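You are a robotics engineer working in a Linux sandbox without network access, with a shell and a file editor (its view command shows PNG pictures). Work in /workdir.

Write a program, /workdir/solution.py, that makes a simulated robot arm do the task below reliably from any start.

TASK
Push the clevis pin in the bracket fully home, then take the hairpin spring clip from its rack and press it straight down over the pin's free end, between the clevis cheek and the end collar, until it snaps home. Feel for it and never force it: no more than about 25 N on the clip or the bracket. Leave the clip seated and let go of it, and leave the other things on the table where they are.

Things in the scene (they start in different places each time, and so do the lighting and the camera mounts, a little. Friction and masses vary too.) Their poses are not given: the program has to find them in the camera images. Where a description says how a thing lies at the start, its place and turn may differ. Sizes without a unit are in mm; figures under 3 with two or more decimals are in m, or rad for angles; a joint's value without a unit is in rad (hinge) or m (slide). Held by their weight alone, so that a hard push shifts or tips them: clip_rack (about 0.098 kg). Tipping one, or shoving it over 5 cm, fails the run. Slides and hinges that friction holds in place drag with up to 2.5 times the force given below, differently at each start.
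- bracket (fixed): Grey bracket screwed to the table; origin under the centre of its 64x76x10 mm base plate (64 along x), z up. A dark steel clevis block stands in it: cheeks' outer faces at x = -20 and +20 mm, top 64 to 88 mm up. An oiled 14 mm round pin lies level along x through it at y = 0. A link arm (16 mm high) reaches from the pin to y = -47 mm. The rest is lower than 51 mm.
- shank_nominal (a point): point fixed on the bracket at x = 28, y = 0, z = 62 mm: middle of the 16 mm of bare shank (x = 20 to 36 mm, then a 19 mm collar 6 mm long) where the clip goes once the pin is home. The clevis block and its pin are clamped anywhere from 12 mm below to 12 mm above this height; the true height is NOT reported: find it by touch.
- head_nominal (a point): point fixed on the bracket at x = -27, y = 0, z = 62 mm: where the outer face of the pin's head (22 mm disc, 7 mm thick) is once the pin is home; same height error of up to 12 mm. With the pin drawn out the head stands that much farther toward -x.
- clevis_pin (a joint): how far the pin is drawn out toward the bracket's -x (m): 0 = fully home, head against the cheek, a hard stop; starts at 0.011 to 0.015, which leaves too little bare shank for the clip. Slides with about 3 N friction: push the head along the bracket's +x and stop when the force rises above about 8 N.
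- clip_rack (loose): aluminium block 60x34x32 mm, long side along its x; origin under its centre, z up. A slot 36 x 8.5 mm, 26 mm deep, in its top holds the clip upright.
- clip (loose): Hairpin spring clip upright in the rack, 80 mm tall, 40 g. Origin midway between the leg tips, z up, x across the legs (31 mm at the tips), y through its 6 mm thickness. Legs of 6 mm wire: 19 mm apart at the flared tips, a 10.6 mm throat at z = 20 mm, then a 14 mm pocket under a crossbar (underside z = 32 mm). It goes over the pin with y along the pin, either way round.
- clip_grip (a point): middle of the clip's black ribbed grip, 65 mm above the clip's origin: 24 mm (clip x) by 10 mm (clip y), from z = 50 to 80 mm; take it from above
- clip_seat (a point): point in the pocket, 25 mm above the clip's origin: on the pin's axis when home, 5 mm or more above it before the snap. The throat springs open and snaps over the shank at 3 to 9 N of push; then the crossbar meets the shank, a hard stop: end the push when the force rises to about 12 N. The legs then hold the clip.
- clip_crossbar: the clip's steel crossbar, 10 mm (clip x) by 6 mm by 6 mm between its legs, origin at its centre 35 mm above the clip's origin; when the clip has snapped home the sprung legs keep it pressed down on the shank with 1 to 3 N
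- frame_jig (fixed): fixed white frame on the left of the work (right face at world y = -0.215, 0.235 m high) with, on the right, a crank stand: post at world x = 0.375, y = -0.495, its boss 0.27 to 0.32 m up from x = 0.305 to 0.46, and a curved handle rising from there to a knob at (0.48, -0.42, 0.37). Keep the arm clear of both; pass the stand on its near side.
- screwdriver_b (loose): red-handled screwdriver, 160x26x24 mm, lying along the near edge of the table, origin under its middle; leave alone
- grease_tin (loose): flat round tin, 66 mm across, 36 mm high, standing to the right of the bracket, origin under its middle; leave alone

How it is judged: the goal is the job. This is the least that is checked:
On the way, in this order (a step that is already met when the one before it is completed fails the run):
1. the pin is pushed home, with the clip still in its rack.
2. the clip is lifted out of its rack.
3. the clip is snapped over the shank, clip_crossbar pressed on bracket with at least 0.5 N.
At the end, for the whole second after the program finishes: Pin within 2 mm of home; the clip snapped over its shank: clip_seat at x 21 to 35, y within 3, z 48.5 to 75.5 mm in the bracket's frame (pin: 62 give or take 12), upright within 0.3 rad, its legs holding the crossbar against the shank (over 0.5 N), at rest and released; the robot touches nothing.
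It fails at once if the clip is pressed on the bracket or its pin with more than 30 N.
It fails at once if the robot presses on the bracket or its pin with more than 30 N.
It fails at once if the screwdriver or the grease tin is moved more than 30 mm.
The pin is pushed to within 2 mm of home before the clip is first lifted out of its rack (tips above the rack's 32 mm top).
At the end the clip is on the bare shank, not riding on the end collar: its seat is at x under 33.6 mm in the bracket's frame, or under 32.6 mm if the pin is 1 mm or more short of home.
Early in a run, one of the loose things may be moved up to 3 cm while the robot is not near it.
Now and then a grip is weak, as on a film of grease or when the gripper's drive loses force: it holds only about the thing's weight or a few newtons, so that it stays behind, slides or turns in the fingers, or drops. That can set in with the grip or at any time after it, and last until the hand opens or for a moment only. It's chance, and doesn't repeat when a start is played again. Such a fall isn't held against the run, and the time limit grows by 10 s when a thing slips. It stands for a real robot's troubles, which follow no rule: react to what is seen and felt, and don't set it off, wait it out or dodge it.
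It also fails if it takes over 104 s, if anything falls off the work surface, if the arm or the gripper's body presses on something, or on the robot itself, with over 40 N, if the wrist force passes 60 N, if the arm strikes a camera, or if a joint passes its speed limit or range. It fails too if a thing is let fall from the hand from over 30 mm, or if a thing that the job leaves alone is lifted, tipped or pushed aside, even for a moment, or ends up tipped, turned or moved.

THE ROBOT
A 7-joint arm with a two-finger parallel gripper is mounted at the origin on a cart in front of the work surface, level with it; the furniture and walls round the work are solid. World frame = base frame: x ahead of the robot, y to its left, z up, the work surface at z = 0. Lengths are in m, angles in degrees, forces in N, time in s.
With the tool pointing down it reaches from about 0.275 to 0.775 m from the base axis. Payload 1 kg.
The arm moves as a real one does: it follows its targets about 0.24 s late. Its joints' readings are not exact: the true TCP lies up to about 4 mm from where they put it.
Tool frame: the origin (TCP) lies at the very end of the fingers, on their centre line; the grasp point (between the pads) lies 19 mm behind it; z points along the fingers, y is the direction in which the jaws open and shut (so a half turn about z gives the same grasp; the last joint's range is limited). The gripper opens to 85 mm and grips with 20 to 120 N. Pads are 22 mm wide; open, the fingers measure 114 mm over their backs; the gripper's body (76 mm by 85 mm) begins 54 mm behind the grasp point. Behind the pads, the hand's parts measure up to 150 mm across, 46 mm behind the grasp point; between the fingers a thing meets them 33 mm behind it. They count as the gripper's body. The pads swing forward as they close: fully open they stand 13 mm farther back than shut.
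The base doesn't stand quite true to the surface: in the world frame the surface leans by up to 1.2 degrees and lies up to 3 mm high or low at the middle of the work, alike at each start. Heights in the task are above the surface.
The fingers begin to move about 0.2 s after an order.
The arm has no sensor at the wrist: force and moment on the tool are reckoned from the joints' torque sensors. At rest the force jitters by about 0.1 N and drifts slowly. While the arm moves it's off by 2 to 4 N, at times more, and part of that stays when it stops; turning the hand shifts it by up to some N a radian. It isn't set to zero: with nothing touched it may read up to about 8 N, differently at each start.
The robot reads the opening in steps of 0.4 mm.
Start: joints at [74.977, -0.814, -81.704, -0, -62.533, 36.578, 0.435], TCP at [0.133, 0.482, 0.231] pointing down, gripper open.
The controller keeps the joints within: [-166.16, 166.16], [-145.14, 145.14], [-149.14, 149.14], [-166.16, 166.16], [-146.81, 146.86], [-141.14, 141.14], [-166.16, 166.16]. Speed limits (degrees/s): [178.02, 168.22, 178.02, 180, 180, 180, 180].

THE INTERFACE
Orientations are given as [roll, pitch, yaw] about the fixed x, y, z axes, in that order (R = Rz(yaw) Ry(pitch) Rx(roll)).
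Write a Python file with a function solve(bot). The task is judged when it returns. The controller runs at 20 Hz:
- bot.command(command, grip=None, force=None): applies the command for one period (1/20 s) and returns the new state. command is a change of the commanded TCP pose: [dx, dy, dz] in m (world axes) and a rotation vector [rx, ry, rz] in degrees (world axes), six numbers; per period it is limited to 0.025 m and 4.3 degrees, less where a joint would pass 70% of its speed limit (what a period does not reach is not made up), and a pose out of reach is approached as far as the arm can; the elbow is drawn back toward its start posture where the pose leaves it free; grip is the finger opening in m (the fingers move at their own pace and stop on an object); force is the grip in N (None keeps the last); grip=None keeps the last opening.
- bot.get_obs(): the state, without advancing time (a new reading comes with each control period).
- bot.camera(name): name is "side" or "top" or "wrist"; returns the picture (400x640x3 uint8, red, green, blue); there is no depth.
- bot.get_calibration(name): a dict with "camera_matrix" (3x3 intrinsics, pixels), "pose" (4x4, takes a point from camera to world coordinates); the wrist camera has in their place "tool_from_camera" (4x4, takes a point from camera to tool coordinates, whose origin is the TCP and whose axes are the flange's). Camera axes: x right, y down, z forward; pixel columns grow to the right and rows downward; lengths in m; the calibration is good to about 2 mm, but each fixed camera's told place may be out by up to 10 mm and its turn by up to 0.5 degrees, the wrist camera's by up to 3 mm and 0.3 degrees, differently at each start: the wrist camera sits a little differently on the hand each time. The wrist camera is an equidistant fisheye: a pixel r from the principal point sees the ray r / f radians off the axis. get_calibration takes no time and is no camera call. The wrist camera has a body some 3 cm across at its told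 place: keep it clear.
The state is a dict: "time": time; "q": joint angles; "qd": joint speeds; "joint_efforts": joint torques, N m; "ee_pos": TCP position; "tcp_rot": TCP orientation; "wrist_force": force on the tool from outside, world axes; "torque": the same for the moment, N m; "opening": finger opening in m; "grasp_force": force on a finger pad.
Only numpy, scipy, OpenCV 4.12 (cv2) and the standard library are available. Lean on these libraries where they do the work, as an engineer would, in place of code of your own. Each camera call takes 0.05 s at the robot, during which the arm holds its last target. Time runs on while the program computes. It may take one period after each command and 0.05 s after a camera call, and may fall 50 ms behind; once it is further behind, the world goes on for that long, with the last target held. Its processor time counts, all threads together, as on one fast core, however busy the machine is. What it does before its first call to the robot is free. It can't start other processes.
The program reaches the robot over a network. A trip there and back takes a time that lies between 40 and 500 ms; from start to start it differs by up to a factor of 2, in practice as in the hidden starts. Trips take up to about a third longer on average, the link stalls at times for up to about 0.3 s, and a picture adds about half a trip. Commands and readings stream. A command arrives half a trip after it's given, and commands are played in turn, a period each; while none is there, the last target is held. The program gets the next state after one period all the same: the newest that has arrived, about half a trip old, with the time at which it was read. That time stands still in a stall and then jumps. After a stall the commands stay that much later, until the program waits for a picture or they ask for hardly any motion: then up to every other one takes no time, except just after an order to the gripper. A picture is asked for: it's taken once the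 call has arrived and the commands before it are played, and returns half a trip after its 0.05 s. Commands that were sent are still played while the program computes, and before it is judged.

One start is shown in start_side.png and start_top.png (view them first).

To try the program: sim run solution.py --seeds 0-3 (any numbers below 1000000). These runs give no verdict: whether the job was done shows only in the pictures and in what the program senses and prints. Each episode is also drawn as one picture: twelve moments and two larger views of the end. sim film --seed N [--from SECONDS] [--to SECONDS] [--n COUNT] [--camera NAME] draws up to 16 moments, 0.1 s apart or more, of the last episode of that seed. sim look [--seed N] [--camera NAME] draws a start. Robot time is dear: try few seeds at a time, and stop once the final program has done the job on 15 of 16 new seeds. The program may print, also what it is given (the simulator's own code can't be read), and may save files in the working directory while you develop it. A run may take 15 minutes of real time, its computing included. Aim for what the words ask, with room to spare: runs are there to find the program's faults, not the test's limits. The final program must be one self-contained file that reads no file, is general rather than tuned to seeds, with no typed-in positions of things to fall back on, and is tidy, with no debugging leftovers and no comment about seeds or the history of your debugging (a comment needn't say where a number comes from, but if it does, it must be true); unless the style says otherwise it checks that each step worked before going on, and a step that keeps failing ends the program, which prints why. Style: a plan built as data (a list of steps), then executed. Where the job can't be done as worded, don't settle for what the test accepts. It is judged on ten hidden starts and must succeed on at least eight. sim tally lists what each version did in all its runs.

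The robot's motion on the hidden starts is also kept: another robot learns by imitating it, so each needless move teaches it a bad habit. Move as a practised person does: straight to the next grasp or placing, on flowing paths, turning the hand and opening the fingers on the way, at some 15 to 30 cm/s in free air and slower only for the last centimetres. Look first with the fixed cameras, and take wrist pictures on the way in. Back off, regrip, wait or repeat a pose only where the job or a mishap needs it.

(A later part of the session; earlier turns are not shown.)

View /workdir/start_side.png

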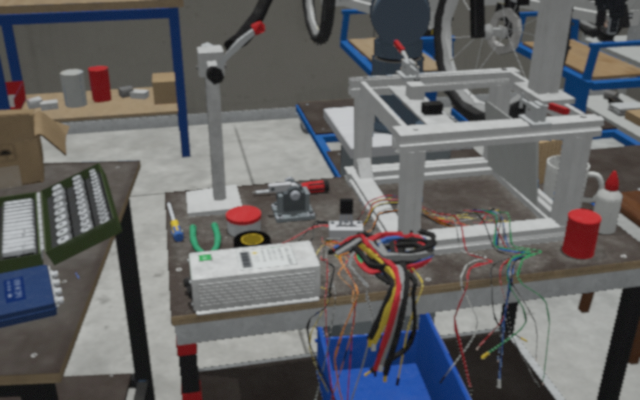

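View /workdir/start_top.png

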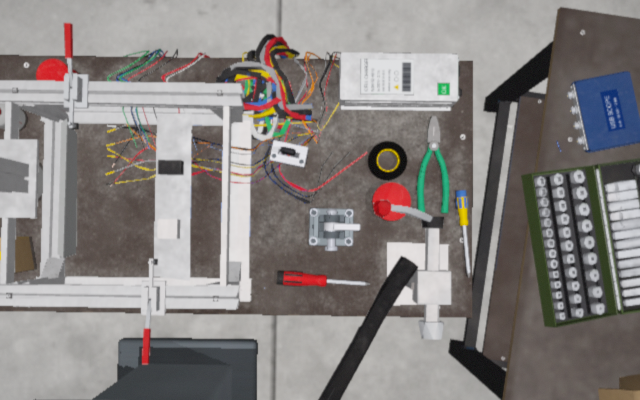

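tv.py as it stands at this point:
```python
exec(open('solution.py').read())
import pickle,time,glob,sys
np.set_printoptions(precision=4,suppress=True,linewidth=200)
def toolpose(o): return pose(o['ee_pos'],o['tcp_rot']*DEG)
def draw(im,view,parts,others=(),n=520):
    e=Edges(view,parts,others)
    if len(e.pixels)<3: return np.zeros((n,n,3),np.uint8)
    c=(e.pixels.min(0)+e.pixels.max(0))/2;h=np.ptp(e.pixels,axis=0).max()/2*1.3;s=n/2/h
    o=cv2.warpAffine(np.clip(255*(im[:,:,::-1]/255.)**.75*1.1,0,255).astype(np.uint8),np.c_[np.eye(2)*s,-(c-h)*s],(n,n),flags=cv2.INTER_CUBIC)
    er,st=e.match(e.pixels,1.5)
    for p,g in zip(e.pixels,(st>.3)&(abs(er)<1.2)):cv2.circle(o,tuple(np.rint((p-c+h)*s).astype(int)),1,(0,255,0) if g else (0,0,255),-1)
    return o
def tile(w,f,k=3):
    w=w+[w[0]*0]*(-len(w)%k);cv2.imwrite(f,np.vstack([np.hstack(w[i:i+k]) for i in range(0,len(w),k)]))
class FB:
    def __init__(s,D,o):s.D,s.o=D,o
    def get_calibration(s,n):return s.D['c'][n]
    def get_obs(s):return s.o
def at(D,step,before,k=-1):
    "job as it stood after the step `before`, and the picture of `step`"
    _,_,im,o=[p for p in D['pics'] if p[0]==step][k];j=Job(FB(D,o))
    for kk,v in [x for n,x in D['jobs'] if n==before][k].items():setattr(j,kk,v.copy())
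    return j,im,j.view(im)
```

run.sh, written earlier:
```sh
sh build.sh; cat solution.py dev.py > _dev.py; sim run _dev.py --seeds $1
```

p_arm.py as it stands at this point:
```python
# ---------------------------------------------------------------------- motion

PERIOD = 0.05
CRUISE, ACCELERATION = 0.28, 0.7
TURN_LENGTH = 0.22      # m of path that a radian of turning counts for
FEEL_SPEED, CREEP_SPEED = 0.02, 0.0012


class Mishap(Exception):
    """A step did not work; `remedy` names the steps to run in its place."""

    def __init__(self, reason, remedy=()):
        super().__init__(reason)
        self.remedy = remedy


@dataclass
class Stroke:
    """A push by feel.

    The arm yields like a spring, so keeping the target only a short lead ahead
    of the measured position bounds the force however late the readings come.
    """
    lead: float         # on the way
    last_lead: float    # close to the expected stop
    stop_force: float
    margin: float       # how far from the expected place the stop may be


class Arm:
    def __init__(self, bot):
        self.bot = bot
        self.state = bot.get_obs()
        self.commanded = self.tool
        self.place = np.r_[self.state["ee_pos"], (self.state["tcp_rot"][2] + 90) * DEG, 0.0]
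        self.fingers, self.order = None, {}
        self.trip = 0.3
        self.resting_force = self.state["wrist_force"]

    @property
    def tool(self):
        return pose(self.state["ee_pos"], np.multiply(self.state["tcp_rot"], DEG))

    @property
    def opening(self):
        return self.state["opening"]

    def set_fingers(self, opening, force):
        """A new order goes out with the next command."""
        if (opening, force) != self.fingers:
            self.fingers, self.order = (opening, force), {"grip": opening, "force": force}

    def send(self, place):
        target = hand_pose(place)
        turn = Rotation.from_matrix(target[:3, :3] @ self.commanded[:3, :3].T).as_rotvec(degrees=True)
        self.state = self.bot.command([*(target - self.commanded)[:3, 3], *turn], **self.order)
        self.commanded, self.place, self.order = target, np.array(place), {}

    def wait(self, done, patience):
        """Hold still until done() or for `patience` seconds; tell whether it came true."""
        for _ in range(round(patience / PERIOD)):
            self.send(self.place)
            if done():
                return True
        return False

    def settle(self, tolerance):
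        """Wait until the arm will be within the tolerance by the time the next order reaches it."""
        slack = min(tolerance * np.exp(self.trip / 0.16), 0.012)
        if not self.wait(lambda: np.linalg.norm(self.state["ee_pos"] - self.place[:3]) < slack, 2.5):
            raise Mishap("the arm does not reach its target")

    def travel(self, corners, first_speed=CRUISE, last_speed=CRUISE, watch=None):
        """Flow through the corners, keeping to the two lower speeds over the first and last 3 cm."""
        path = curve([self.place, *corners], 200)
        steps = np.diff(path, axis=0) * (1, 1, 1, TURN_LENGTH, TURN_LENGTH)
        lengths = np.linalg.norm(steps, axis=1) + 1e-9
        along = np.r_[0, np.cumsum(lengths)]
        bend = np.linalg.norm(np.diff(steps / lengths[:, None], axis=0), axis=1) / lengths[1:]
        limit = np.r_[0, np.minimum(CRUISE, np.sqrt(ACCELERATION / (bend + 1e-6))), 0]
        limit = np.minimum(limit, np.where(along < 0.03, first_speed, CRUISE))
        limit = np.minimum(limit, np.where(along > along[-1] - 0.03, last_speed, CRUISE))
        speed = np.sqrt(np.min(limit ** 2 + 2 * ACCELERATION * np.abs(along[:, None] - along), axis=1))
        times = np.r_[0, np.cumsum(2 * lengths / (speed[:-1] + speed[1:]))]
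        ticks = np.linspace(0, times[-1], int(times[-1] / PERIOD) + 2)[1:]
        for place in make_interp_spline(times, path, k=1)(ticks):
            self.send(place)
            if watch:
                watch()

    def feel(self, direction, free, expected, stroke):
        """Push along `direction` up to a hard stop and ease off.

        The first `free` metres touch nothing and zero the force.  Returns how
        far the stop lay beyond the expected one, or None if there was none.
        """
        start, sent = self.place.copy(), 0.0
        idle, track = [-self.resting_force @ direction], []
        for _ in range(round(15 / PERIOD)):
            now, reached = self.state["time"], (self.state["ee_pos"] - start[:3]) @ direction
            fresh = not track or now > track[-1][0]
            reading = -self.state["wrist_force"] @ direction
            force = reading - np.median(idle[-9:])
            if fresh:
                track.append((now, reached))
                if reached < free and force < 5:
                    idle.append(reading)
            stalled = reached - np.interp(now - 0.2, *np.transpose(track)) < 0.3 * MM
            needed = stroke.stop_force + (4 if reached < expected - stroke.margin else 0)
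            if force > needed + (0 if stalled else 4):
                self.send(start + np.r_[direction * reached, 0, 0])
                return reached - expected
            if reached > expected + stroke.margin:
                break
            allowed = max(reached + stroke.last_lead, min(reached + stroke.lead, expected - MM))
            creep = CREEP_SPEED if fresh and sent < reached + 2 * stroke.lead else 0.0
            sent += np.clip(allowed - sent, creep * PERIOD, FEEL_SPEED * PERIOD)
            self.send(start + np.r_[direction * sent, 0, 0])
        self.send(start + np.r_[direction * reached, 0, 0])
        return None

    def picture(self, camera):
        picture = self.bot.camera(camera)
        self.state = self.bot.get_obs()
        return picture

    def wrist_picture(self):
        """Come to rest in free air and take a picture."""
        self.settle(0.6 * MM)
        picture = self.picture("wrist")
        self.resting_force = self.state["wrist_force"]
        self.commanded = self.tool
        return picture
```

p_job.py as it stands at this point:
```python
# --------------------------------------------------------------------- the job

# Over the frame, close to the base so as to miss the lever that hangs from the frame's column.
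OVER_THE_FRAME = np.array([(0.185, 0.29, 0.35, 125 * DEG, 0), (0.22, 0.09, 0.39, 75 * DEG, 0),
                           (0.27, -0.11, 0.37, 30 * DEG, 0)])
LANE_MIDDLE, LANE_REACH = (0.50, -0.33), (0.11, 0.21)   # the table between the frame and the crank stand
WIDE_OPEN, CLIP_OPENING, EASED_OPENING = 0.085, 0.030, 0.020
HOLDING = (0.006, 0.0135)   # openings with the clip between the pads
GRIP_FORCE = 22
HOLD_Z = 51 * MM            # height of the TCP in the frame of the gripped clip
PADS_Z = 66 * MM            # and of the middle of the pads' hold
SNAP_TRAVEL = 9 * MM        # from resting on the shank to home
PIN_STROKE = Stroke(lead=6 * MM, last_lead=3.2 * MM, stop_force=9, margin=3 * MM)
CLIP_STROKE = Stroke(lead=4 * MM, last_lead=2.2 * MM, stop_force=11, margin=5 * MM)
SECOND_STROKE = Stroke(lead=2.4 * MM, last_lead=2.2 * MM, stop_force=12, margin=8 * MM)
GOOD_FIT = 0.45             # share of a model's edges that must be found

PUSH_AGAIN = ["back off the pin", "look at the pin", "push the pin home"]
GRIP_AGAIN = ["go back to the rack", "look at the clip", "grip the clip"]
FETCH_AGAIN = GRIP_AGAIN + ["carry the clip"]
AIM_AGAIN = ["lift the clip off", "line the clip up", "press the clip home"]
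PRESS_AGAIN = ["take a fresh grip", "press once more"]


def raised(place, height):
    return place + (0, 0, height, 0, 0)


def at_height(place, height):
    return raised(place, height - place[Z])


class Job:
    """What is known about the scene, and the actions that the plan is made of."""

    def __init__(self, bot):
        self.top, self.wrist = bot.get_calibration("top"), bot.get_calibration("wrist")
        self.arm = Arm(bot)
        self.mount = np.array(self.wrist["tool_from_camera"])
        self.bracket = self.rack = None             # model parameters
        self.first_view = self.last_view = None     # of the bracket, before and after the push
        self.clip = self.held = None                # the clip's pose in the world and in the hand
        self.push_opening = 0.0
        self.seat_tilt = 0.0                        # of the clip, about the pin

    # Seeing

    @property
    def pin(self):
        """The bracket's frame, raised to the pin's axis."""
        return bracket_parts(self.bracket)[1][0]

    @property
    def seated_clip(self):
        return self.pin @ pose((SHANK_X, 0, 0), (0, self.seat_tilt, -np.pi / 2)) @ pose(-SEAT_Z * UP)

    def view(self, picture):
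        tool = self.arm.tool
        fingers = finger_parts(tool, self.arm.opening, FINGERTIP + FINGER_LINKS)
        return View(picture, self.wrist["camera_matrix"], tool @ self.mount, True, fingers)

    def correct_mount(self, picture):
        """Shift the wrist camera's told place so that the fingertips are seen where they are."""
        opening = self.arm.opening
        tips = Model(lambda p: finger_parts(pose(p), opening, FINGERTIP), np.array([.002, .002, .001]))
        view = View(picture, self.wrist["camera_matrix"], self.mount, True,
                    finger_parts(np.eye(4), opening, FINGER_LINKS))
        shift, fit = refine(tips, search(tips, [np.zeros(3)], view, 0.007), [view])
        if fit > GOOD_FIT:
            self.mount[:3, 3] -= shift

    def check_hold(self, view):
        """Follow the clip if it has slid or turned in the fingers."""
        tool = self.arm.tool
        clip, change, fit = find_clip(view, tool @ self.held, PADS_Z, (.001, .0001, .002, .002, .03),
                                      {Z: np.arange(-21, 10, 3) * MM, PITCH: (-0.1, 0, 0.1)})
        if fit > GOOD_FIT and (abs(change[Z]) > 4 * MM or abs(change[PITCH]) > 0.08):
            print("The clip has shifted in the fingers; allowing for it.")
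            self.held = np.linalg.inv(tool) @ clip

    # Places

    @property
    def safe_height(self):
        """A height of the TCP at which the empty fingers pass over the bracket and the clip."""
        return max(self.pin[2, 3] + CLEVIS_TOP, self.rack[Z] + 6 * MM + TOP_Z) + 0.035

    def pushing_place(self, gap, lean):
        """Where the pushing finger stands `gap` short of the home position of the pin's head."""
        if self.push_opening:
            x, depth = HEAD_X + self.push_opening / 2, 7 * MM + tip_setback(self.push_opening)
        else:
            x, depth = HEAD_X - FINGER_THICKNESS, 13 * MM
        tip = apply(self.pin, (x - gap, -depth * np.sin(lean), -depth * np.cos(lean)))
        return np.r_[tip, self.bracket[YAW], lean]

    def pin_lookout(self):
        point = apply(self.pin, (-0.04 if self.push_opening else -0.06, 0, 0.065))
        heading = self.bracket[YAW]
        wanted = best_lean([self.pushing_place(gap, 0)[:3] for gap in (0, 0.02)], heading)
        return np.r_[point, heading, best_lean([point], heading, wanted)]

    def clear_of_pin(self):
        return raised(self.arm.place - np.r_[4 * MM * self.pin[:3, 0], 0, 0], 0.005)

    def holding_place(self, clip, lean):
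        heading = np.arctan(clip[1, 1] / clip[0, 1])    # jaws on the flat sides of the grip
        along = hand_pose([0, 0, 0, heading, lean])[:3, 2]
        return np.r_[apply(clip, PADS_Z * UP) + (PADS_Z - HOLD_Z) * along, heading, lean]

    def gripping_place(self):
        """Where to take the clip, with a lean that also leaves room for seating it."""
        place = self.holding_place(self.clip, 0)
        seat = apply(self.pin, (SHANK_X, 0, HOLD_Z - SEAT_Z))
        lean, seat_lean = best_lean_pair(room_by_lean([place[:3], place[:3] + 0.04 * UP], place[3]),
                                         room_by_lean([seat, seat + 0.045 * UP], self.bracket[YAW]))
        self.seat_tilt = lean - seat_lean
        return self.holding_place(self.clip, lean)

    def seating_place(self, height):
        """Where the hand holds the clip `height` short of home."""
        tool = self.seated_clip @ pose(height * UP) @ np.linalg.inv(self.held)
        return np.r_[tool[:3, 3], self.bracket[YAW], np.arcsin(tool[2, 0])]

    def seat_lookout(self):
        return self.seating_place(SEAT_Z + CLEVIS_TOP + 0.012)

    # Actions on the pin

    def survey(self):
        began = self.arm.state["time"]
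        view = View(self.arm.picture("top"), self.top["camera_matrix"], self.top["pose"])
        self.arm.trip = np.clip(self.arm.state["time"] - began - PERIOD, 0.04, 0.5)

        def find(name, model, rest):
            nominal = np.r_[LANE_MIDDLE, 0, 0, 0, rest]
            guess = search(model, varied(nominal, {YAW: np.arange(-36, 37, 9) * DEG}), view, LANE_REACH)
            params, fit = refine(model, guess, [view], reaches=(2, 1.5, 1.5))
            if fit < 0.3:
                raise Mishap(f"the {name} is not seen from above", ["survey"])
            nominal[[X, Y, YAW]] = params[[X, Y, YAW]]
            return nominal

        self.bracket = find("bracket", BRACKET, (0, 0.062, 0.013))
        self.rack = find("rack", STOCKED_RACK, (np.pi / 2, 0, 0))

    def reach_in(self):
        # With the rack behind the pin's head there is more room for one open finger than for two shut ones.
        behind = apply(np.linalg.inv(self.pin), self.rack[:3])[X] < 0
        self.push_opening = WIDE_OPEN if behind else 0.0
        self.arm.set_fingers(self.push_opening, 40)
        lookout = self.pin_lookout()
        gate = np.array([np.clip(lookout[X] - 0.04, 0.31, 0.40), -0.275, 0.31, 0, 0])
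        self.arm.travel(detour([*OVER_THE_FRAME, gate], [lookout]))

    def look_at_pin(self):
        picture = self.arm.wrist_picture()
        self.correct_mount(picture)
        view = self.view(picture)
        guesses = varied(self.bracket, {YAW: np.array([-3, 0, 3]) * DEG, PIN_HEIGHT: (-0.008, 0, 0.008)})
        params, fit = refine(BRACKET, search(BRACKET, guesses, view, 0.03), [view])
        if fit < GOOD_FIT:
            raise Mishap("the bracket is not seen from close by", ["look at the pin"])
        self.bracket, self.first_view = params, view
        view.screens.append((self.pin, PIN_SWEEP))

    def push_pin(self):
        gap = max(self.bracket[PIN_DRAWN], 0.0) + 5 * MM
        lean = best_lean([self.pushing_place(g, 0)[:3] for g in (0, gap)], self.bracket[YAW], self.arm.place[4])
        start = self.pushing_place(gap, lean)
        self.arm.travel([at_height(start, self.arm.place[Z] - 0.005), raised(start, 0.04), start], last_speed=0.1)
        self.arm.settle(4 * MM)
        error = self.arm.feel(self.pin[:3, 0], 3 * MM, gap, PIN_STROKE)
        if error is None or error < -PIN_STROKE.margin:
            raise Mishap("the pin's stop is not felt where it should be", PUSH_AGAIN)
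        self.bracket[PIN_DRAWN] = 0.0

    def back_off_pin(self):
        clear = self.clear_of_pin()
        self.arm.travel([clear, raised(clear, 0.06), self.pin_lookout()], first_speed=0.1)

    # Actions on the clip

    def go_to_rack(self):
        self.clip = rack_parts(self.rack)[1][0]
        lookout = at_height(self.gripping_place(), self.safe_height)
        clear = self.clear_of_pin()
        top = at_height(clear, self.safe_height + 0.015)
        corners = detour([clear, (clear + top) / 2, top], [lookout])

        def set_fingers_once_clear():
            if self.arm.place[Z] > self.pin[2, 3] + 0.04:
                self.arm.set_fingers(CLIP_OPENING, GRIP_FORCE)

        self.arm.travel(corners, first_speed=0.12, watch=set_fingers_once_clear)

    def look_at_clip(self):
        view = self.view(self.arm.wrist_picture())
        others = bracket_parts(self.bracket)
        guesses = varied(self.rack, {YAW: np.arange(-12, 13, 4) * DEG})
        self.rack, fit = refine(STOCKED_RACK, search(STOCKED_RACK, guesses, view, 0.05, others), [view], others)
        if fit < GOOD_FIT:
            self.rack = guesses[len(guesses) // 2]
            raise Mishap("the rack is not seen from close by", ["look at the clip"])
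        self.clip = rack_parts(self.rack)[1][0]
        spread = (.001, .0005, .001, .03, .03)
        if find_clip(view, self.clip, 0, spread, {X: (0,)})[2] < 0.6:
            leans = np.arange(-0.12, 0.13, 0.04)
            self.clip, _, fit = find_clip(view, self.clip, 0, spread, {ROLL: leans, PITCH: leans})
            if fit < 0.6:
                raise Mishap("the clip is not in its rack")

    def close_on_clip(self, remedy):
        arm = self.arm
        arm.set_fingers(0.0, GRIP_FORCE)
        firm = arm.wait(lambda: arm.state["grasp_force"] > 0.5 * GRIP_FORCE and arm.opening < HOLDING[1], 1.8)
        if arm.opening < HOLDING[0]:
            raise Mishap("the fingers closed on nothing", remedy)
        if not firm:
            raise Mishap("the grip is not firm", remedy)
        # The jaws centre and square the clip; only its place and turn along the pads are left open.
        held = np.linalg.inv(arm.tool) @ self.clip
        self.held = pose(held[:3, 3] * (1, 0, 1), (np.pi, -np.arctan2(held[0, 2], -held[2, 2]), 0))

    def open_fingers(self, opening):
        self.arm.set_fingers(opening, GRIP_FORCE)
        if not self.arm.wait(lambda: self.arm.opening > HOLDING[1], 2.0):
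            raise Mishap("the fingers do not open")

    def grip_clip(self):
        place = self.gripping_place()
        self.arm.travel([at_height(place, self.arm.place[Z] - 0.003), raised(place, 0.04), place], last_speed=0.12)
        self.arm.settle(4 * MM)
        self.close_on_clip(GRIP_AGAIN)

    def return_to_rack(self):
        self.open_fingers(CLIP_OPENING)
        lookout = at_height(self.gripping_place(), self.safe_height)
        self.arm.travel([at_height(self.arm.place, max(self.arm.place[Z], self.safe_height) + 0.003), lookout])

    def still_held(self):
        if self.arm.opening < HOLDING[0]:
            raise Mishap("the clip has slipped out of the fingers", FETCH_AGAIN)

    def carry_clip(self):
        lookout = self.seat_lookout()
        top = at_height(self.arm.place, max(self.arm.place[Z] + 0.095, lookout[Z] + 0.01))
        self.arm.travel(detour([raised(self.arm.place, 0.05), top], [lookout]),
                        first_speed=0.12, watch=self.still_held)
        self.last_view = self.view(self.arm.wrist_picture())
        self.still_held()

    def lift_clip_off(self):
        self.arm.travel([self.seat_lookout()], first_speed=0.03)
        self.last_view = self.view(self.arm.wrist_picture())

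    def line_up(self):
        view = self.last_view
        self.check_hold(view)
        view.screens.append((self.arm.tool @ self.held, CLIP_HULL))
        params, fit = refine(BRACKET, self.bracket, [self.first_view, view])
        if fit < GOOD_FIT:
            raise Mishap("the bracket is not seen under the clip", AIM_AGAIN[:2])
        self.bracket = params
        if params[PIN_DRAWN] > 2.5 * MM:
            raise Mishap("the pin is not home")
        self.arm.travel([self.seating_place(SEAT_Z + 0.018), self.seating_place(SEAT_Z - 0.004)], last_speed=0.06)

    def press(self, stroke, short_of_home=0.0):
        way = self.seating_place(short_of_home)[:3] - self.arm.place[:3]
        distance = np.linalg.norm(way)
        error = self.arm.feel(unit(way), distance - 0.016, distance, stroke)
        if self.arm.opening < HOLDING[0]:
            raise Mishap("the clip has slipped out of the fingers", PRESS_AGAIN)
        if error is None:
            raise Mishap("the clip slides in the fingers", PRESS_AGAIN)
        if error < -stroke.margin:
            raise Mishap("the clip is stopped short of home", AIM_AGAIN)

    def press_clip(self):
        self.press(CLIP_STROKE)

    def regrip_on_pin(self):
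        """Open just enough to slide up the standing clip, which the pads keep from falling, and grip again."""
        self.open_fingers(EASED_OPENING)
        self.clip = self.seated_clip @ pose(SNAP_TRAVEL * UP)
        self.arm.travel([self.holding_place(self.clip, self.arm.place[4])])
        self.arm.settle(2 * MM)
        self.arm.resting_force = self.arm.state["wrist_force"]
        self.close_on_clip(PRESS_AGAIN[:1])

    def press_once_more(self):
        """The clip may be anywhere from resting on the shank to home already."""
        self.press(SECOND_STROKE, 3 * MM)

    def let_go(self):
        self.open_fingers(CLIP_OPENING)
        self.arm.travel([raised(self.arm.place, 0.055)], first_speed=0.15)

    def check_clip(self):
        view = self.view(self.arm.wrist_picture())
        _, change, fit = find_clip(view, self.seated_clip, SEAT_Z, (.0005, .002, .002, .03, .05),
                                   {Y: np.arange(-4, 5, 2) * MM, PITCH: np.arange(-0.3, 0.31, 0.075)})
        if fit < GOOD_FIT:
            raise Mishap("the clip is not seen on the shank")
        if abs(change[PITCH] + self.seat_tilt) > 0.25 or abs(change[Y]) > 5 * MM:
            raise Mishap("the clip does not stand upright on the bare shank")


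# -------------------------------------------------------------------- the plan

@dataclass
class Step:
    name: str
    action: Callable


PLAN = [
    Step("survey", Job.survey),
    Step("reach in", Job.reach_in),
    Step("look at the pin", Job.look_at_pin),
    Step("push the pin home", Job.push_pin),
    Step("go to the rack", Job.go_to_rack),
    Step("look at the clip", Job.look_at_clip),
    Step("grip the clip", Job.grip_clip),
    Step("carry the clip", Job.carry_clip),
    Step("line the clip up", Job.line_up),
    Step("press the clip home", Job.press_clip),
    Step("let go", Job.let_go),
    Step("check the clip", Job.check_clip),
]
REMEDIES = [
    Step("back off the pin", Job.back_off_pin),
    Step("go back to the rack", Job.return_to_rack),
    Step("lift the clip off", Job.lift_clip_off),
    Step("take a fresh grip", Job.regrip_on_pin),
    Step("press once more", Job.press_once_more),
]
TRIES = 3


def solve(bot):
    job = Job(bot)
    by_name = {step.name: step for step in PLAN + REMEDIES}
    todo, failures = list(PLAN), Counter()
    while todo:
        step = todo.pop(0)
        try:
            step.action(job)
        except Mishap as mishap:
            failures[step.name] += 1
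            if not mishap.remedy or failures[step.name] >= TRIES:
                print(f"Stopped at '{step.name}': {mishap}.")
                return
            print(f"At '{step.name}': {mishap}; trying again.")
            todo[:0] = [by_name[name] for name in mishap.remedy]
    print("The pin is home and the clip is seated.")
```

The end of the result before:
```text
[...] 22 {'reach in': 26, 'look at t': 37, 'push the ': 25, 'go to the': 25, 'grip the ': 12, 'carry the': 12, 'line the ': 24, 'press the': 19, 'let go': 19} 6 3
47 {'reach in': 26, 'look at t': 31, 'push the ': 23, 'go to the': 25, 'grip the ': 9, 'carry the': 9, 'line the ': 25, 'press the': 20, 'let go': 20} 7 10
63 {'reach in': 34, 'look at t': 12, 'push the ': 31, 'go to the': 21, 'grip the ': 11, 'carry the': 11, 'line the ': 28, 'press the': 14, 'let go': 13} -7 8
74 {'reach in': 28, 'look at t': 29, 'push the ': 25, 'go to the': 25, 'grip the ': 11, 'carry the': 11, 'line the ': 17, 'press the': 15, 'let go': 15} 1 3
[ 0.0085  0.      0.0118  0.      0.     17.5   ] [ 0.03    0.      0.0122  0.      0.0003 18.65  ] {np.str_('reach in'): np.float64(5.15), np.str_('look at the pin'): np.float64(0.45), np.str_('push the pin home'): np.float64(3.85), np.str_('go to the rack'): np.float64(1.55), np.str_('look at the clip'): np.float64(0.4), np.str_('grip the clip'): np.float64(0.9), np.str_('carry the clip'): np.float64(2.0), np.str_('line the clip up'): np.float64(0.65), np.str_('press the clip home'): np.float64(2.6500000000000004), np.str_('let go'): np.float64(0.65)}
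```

```bash
cd /workdir; cat > fe.py <<'E'
from tv import *
F=sorted(glob.glob('d/run_*'),key=__import__('os').path.getmtime)[-int(sys.argv[1]):] if sys.argv[1].isdigit() else sys.argv[1:]
w=[]
for f in F:
    D=pickle.load(open(f,'rb'))
    for a,b,d,exp in D.get('feels',[]):
        L=D['log'][a:b+14];im=np.full((200,400,3),255,np.uint8);t0=L[0][3]['time']
        c=np.cumsum([np.dot(l[1][:3],d) for l in L]);P=np.array([l[3]['ee_pos']@d for l in L]);Fo=np.array([l[3]['wrist_force'] for l in L]);t=np.array([l[3]['time'] for l in L])-t0
        Fo=Fo-np.median(Fo[8:16],axis=0);side=unit(np.cross(d,[1,0,0]) if abs(d[2])>.5 else np.cross(d,UP))
        for y in(0,10,20):cv2.line(im,(0,160-y*7),(400,160-y*7),(210,210,210))
        for y,col in((-Fo@d*7,(0,0,255)),(Fo@side*7,(0,160,0)),((P-P[b-a-1])*5e3+140,(255,0,0))):cv2.polylines(im,[np.c_[t*55,160-y].astype(np.int32)],False,col)
        cv2.putText(im,f[6:-4]+' '+L[0][0],(3,12),0,.4,(0,0,0));w.append(im)
tile(w,'b.png',4)
E
sh run.sh 1-4; python3 fe.py 4
```

View /workdir/b.png

```text
seed 1: ran (31.65 s, 0.78 s of it while the program computed)
  peaks (forces smoothed over 0.04 s; joint_speed as a share of its limit): {'wrist_N': 16.57, 'joint_speed': 0.3}
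  printed:
    d/run_218211_815.pkl
      fit survey [ 424.9 -294.2   -0.4    4.    -9.9  125.8   66.7   12.5] 0.86
      fit survey [ 565.7 -322.1   -0.4   -2.7   -2.6 1124.5   -0.3  -15.6] 0.99
      fit look at the pin [-2.5 -1.8 -0.3] 0.86
      fit look at the pin [ 434.  -303.4   -0.1   12.1   -7.1  130.7   55.    12.3] 0.75
      feel -0.7 t 8.4 13.2 lean 0 trip 0.33
      fit look at the clip [ 573.3 -331.8    2.8    1.4   -0.5 1125.4    0.2   -2.9] 0.79
      fit look at the clip [ 0.   0.3 -0.3  5.4  5.9] 0.83
      fit line the clip up [ 0.6  0.   1.3 -0.  66. ] 0.77
      fit line the clip up [ 433.1 -303.8    2.    21.5  -13.1  127.6   56.5    0.3] 0.79
      feel 0.2 t 21.9 27.5 lean 7 trip 0.33
      fit check the clip [ -0.    1.    1.5 -11.6   6.5] 0.91
    The pin is home and the clip is seated.
seed 2: ran (28.17 s, 0.9 s of it while the program computed)
  peaks (forces smoothed over 0.04 s; joint_speed as a share of its limit): {'wrist_N': 14.36, 'joint_speed': 0.28}
  printed:
    d/run_218211_113.pkl
      fit survey [ 476.7 -336.2    1.    -0.2   -4.  -153.9   61.8   14.9] 0.87
      fit survey [ 587.6 -299.6    0.5   -9.    -1.6 1791.4   -0.3  -27.6] 0.99
      fit look at the pin [-3.3  0.6  0.2] 0.74
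      fit look at the pin [ 470.4 -336.2   -0.     7.5    0.  -147.2   68.2   14.3] 0.77
      feel -0.0 t 8.3 11.3 lean 0 trip 0.25
      fit look at the clip [ 578.9 -299.1    3.    -4.4   -2.  1791.7   -0.    -3. ] 0.87
      fit look at the clip [ 0.1 -0.4 -0.3 -6.9 -0.1] 0.92
      fit line the clip up [ 0.2 -0.  -1.6  0.  71.7] 0.84
      fit line the clip up [ 469.7 -336.4    2.    19.9   -7.7 -151.1   70.8    0.3] 0.78
      feel 0.3 t 19.4 24.1 lean 10 trip 0.25
      fit check the clip [-0.1  0.4 -0.8 -6.9 36. ] 0.79
    The pin is home and the clip is seated.
seed 3: ran (27.43 s, 0.92 s of it while the program computed)
  peaks (forces smoothed over 0.04 s; joint_speed as a share of its limit): {'wrist_N': 13.22, 'joint_speed': 0.28}
  printed:
    d/run_218211_589.pkl
      fit survey [ 588.9 -321.1   -0.5   -0.7   -0.5   50.9   62.5   11.8] 0.9
      fit survey [ 484.9 -362.4    1.     2.4   -1.5 1616.    -0.1  -16.7] 1.0
      fit look at the pin [-0.4  0.3 -1.4] 0.73
      fit look at the pin [ 589.6 -309.3    2.9    6.6  -10.3   48.4   67.3   12.5] 0.82
      feel -0.7 t 8.6 11.2 lean 8 trip 0.25
      fit look at the clip [ 485.9 -351.2    1.1   -1.3   -3.4 1622.1   -0.3   -5.8] 0.93
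      fit look at the clip [ 0.4 -0.2 -0.3 -3.  -7.6] 0.92
      fit line the clip up [ 0.1 -0.  -0.3 -0.   1.5] 0.89
      fit line the clip up [ 589.7 -309.2    3.4   14.2  -16.2   44.    68.5    0.1] 0.81
      feel -0.5 t 19.2 23.7 lean 13 trip 0.25
      fit check the clip [-0.1  2.1 -1.3 27.3 10.3] 0.96
    The pin is home and the clip is seated.
seed 4: ran (33.56 s, 0.77 s of it while the program computed)
  peaks (forces smoothed over 0.04 s; joint_speed as a share of its limit): {'wrist_N': 14.63, 'joint_speed': 0.28}
  printed:
    d/run_218212_517.pkl
      fit survey [ 489.2 -338.8   -0.3    7.2    0.5 -352.9   59.2   12.3] 0.93
      fit survey [ 607.9 -347.8   -0.5   -9.9    1.4 1563.8    0.2  -23.1] 0.92
      fit look at the pin [0.2 0.2 0.1] 0.75
      fit look at the pin [ 499.7 -339.3   -0.6   18.1    2.  -346.9   62.    12.9] 0.7
      feel -0.1 t 8.7 14.1 lean 12 trip 0.36
      fit look at the clip [ 616.7 -346.4   -1.5   -0.5   -6.6 1597.9    0.5   -3.8] 0.97
      fit look at the clip [ 0.1  0.1 -0.5  2.2  2.2] 0.92
      fit line the clip up [-0.1 -0.   0.7  0.  -8.7] 0.98
      fit line the clip up [ 498.9 -339.3    0.7   23.3   -2.  -348.9   63.6    0.2] 0.86
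      feel 2.8 t 22.8 29.5 lean 14 trip 0.36
      fit check the clip [-0.   1.8 -0.5  1.6 27.5] 0.97
    The pin is home and the clip is seated.
seed 1 drawn, picture: /workdir/pics/film_14_1.png
seed 2 drawn, picture: /workdir/pics/film_14_2.png
seed 3 drawn, picture: /workdir/pics/film_14_3.png
seed 4 drawn, picture: /workdir/pics/film_14_4.png
4 run
```

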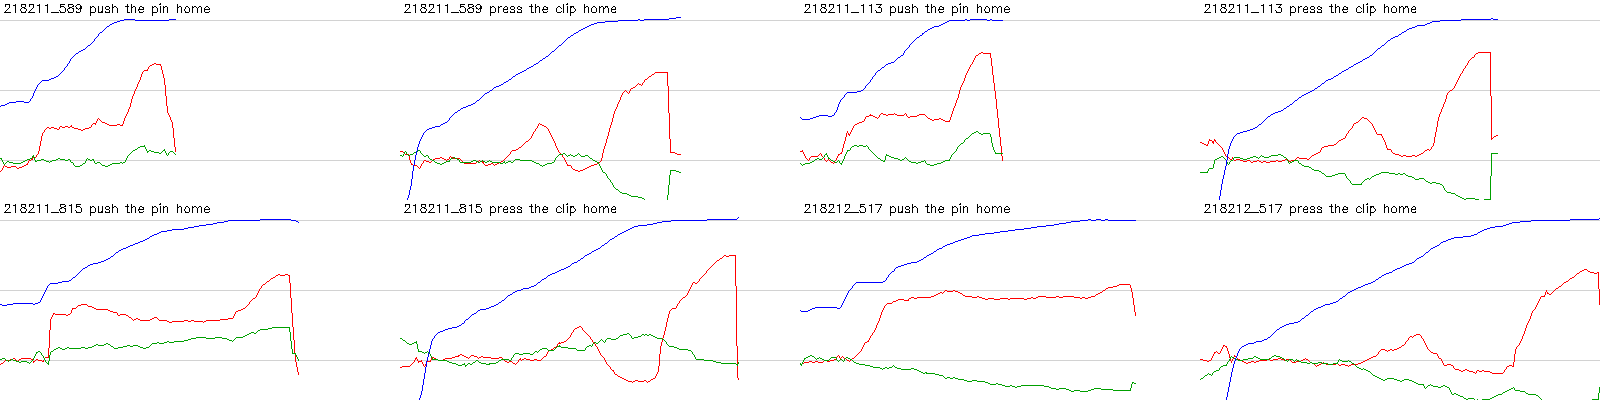

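```bash
cd /workdir; python3 - <<'E'
s=open('p_arm.py').read()
a=s.index('        start, sent = self.place.copy()');b=s.index('    def picture(')
s=s[:a]+'''        start, sent, error = self.place.copy(), 0.0, None
        idle, sliding, track = [-self.resting_force @ direction], [0.0], []
        for _ in range(round(15 / PERIOD)):
            now, reached = self.state["time"], (self.state["ee_pos"] - start[:3]) @ direction
            fresh, early = not track or now > track[-1][0], reached < expected - stroke.margin
            reading = -self.state["wrist_force"] @ direction
            force = reading - np.median(idle[-9:])
            if fresh:
                track.append((now, reached))
            stalled = reached - np.interp(now - 0.25, *np.transpose(track)) < 0.3 * MM
            if fresh and reached < free and force < 5:
                idle.append(reading)
            elif fresh and early and not stalled:
                sliding.append(force)
            drag = np.clip(np.median(sliding[-15:]), 0, 10)
            needed = max(stroke.stop_force + (4 if early else 0), drag + 4)
            if force > needed + (0 if stalled else 3):
                error = reached - expected
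                break
            if reached > expected + stroke.margin:
                break
            loaded = reached + drag / STIFFNESS
            allowed = max(loaded + stroke.last_lead, min(loaded + stroke.lead, expected - MM))
            creep = CREEP_SPEED if fresh and sent < reached + 0.01 else 0.0
            sent += np.clip(allowed - sent, creep * PERIOD, FEEL_SPEED * PERIOD)
            self.send(start + np.r_[direction * sent, 0, 0])
        self.send(start + np.r_[direction * reached, 0, 0])
        return error

'''+s[b:]
s=s.replace("FEEL_SPEED, CREEP_SPEED = 0.02, 0.0012\n","FEEL_SPEED, CREEP_SPEED = 0.02, 0.0014\nSTIFFNESS = 5000        # N/m of the arm at the TCP, roughly\n")
s=s.replace('''        The first `free` metres touch nothing and zero the force.  Returns how
        far the stop lay beyond the expected one, or None if there was none.''','''        The first `free` metres touch nothing and zero the force; the stop must
        stand out from the drag felt after them.  Returns how far the stop lay
        beyond the expected one, or None if there was none.''')
open('p_arm.py','w').write(s)
s=open('p_job.py').read()
s=s.replace("HOLD_Z = 51","HOLD_Z = 53").replace("PADS_Z = 66","PADS_Z = 67").replace("stop_force=11, margin=5 * MM","stop_force=11, margin=6 * MM")
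s=s.replace("lead=6 * MM, last_lead=3.2 * MM","lead=5 * MM, last_lead=3 * MM")
s=s.replace("PITCH: (-0.1, 0, 0.1)","PITCH: (-0.2, 0, 0.2)").replace("abs(change[PITCH]) > 0.08","abs(change[PITCH]) > 0.14").replace("SEAT_Z - 0.004","SEAT_Z")
open('p_job.py','w').write(s)
E
sh run.sh 5-10 | grep -v "survey\|drawn"; python3 fe.py 6
```

View /workdir/b.png

```text
seed 5: ran (26.21 s, 0.73 s of it while the program computed)
  peaks (forces smoothed over 0.04 s; joint_speed as a share of its limit): {'wrist_N': 21.29, 'joint_speed': 0.28}
  printed:
    d/run_218339_477.pkl
      fit look at the pin [1.7 0.9 0.2] 0.79
      fit look at the pin [ 376.  -306.9   -2.9    9.9   -5.9   97.3   68.1   10.8] 0.77
      feel -0.4 t 7.9 10.6 lean 0 trip 0.4
      fit look at the clip [ 521.1 -311.1    0.9   -1.8   -3.8 1493.5   -0.4   -5.1] 0.85
      fit look at the clip [ 0.3 -0.2 -0.3 -2.4 -7. ] 0.95
      fit line the clip up [ 0.5 -0.   2.1 -0.  -2.1] 0.71
      fit line the clip up [ 374.6 -307.5   -0.5   21.9   -9.    95.3   70.6    0.3] 0.82
      feel 0.4 t 18.1 22.8 lean 9 trip 0.4
      fit check the clip [ 0.1  1.3  0.1 -2.  15.5] 0.82
    The pin is home and the clip is seated.
seed 6: ran (27.64 s, 0.74 s of it while the program computed)
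  peaks (forces smoothed over 0.04 s; joint_speed as a share of its limit): {'wrist_N': 15.48, 'joint_speed': 0.28}
  printed:
    d/run_218339_853.pkl
      fit look at the pin [-0.5  1.1 -1.5] 0.69
      fit look at the pin [ 589.2 -305.1    3.1   14.3   -8.7   85.5   50.3   13.5] 0.74
      feel -1.1 t 8.7 11.4 lean 7 trip 0.2
      fit look at the clip [ 490.3 -293.3    3.4   -3.5   -2.6 1902.5    0.1   -7.6] 0.94
      fit look at the clip [ 0.3 -0.2 -0.3 -2.5 -2. ] 0.97
      fit line the clip up [  0.2   0.    0.8   0.  -14.8] 0.82
      fit line the clip up [ 588.9 -305.3    5.1   26.9  -16.2   81.3   51.1    0.4] 0.74
      feel -1.4 t 19.3 23.8 lean 4 trip 0.2
      fit check the clip [-0.1  2.   0.4 13.9 20.7] 0.9
    The pin is home and the clip is seated.
seed 7: ran (28.74 s, 0.72 s of it while the program computed)
  peaks (forces smoothed over 0.04 s; joint_speed as a share of its limit): {'wrist_N': 17.47, 'joint_speed': 0.28}
  printed:
    d/run_218340_255.pkl
      fit look at the pin [-1.4 -0.6 -0.4] 0.83
      fit look at the pin [ 466.  -339.4   -0.2   16.6   -3.3   75.7   70.4   15.2] 0.82
      feel -0.3 t 7.9 11.7 lean 4 trip 0.32
      fit look at the clip [ 613.9 -324.4    2.7   -2.    -2.5 1946.8   -0.    -2.6] 0.82
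      fit look at the clip [ 0.2 -0.3  0.2 -3.9 -4.9] 0.94
      fit line the clip up [-0.1 -0.   0.5 -0.  -7.2] 0.74
      fit line the clip up [ 464.9 -340.     2.6   26.1   -8.3   73.3   72.1    0.3] 0.87
      feel 1.7 t 19.4 25.1 lean 10 trip 0.32
      fit check the clip [-0.   0.6 -0.1 -3.7 46.4] 0.92
    The pin is home and the clip is seated.
seed 8: ran (29.01 s, 0.78 s of it while the program computed)
  peaks (forces smoothed over 0.04 s; joint_speed as a share of its limit): {'wrist_N': 19.48, 'joint_speed': 0.28}
  printed:
    d/run_218340_848.pkl
      fit look at the pin [-2.1 -0.8 -0.3] 0.81
      fit look at the pin [ 438.8 -295.5   -0.4   10.6   -4.7  125.3   61.    12.8] 0.79
      feel -0.0 t 8.4 11.8 lean 0 trip 0.38
      fit look at the clip [ 534.5 -274.9    4.    -3.5   -2.1 1886.    -0.2   -5.5] 0.98
      fit look at the clip [ 0.1  0.   0.2  0.3 -4.4] 0.95
      fit line the clip up [ 0.1  0.   0.5  0.  -9.3] 0.95
      fit line the clip up [ 437.8 -296.2    3.3   20.5   -9.3  124.5   61.3    0.3] 0.88
      feel -0.8 t 19.6 25.0 lean 1 trip 0.38
      fit check the clip [ -0.   -0.3   0.7 -13.8  16.7] 0.86
    The pin is home and the clip is seated.
seed 9: ran (28.13 s, 0.79 s of it while the program computed)
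  peaks (forces smoothed over 0.04 s; joint_speed as a share of its limit): {'wrist_N': 16.48, 'joint_speed': 0.27}
  printed:
    d/run_218394_538.pkl
      fit look at the pin [-1.3  1.4 -0.2] 0.76
      fit look at the pin [ 446.9 -331.9   -0.6   16.3   -3.1  -57.9   67.6   12.7] 0.75
      feel -0.2 t 8.1 11.9 lean 0 trip 0.27
      fit look at the clip [ 577.5 -305.9    3.5   -1.3   -1.5 1796.5   -0.4   -7.3] 0.77
      fit look at the clip [ 0.1 -0.4 -0.4 -5.6 -2.1] 0.9
      fit line the clip up [ -0.1  -0.    0.8  -0.  -11. ] 0.73
      fit line the clip up [ 446.2 -332.3    1.9   29.2  -10.6  -62.6   69.8    0.2] 0.75
      feel 1.0 t 19.5 24.4 lean 7 trip 0.27
      fit check the clip [ -0.    0.7  -0.2 -11.7  36.1] 0.95
    The pin is home and the clip is seated.
seed 10: ran (31.27 s, 0.65 s of it while the program computed)
  peaks (forces smoothed over 0.04 s; joint_speed as a share of its limit): {'wrist_N': 17.04, 'joint_speed': 0.28}
  printed:
    d/run_218395_788.pkl
      fit look at the pin [-2.4 -1.6 -0.1] 0.78
      fit look at the pin [ 431.9 -369.8   -1.3   15.5   -2.  -309.    59.4   12. ] 0.81
      feel -0.4 t 8.4 12.5 lean 2 trip 0.31
      fit look at the clip [ 561.6 -285.5    2.    -4.3    2.  1967.2    0.6   -7.7] 0.97
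      fit look at the clip [ 0.3 -0.1 -0.2 -1.6 -0.9] 0.93
      fit line the clip up [ 0.   0.   0.2  0.  -4.6] 0.81
      fit line the clip up [ 431.2 -370.2    0.5   24.6   -8.2 -315.9   60.9    0.4] 0.8
      feel 0.3 t 21.5 27.1 lean 10 trip 0.31
      fit check the clip [-0.2  2.   0.2  6.6 47.3] 0.92
    The pin is home and the clip is seated.
6 run
```

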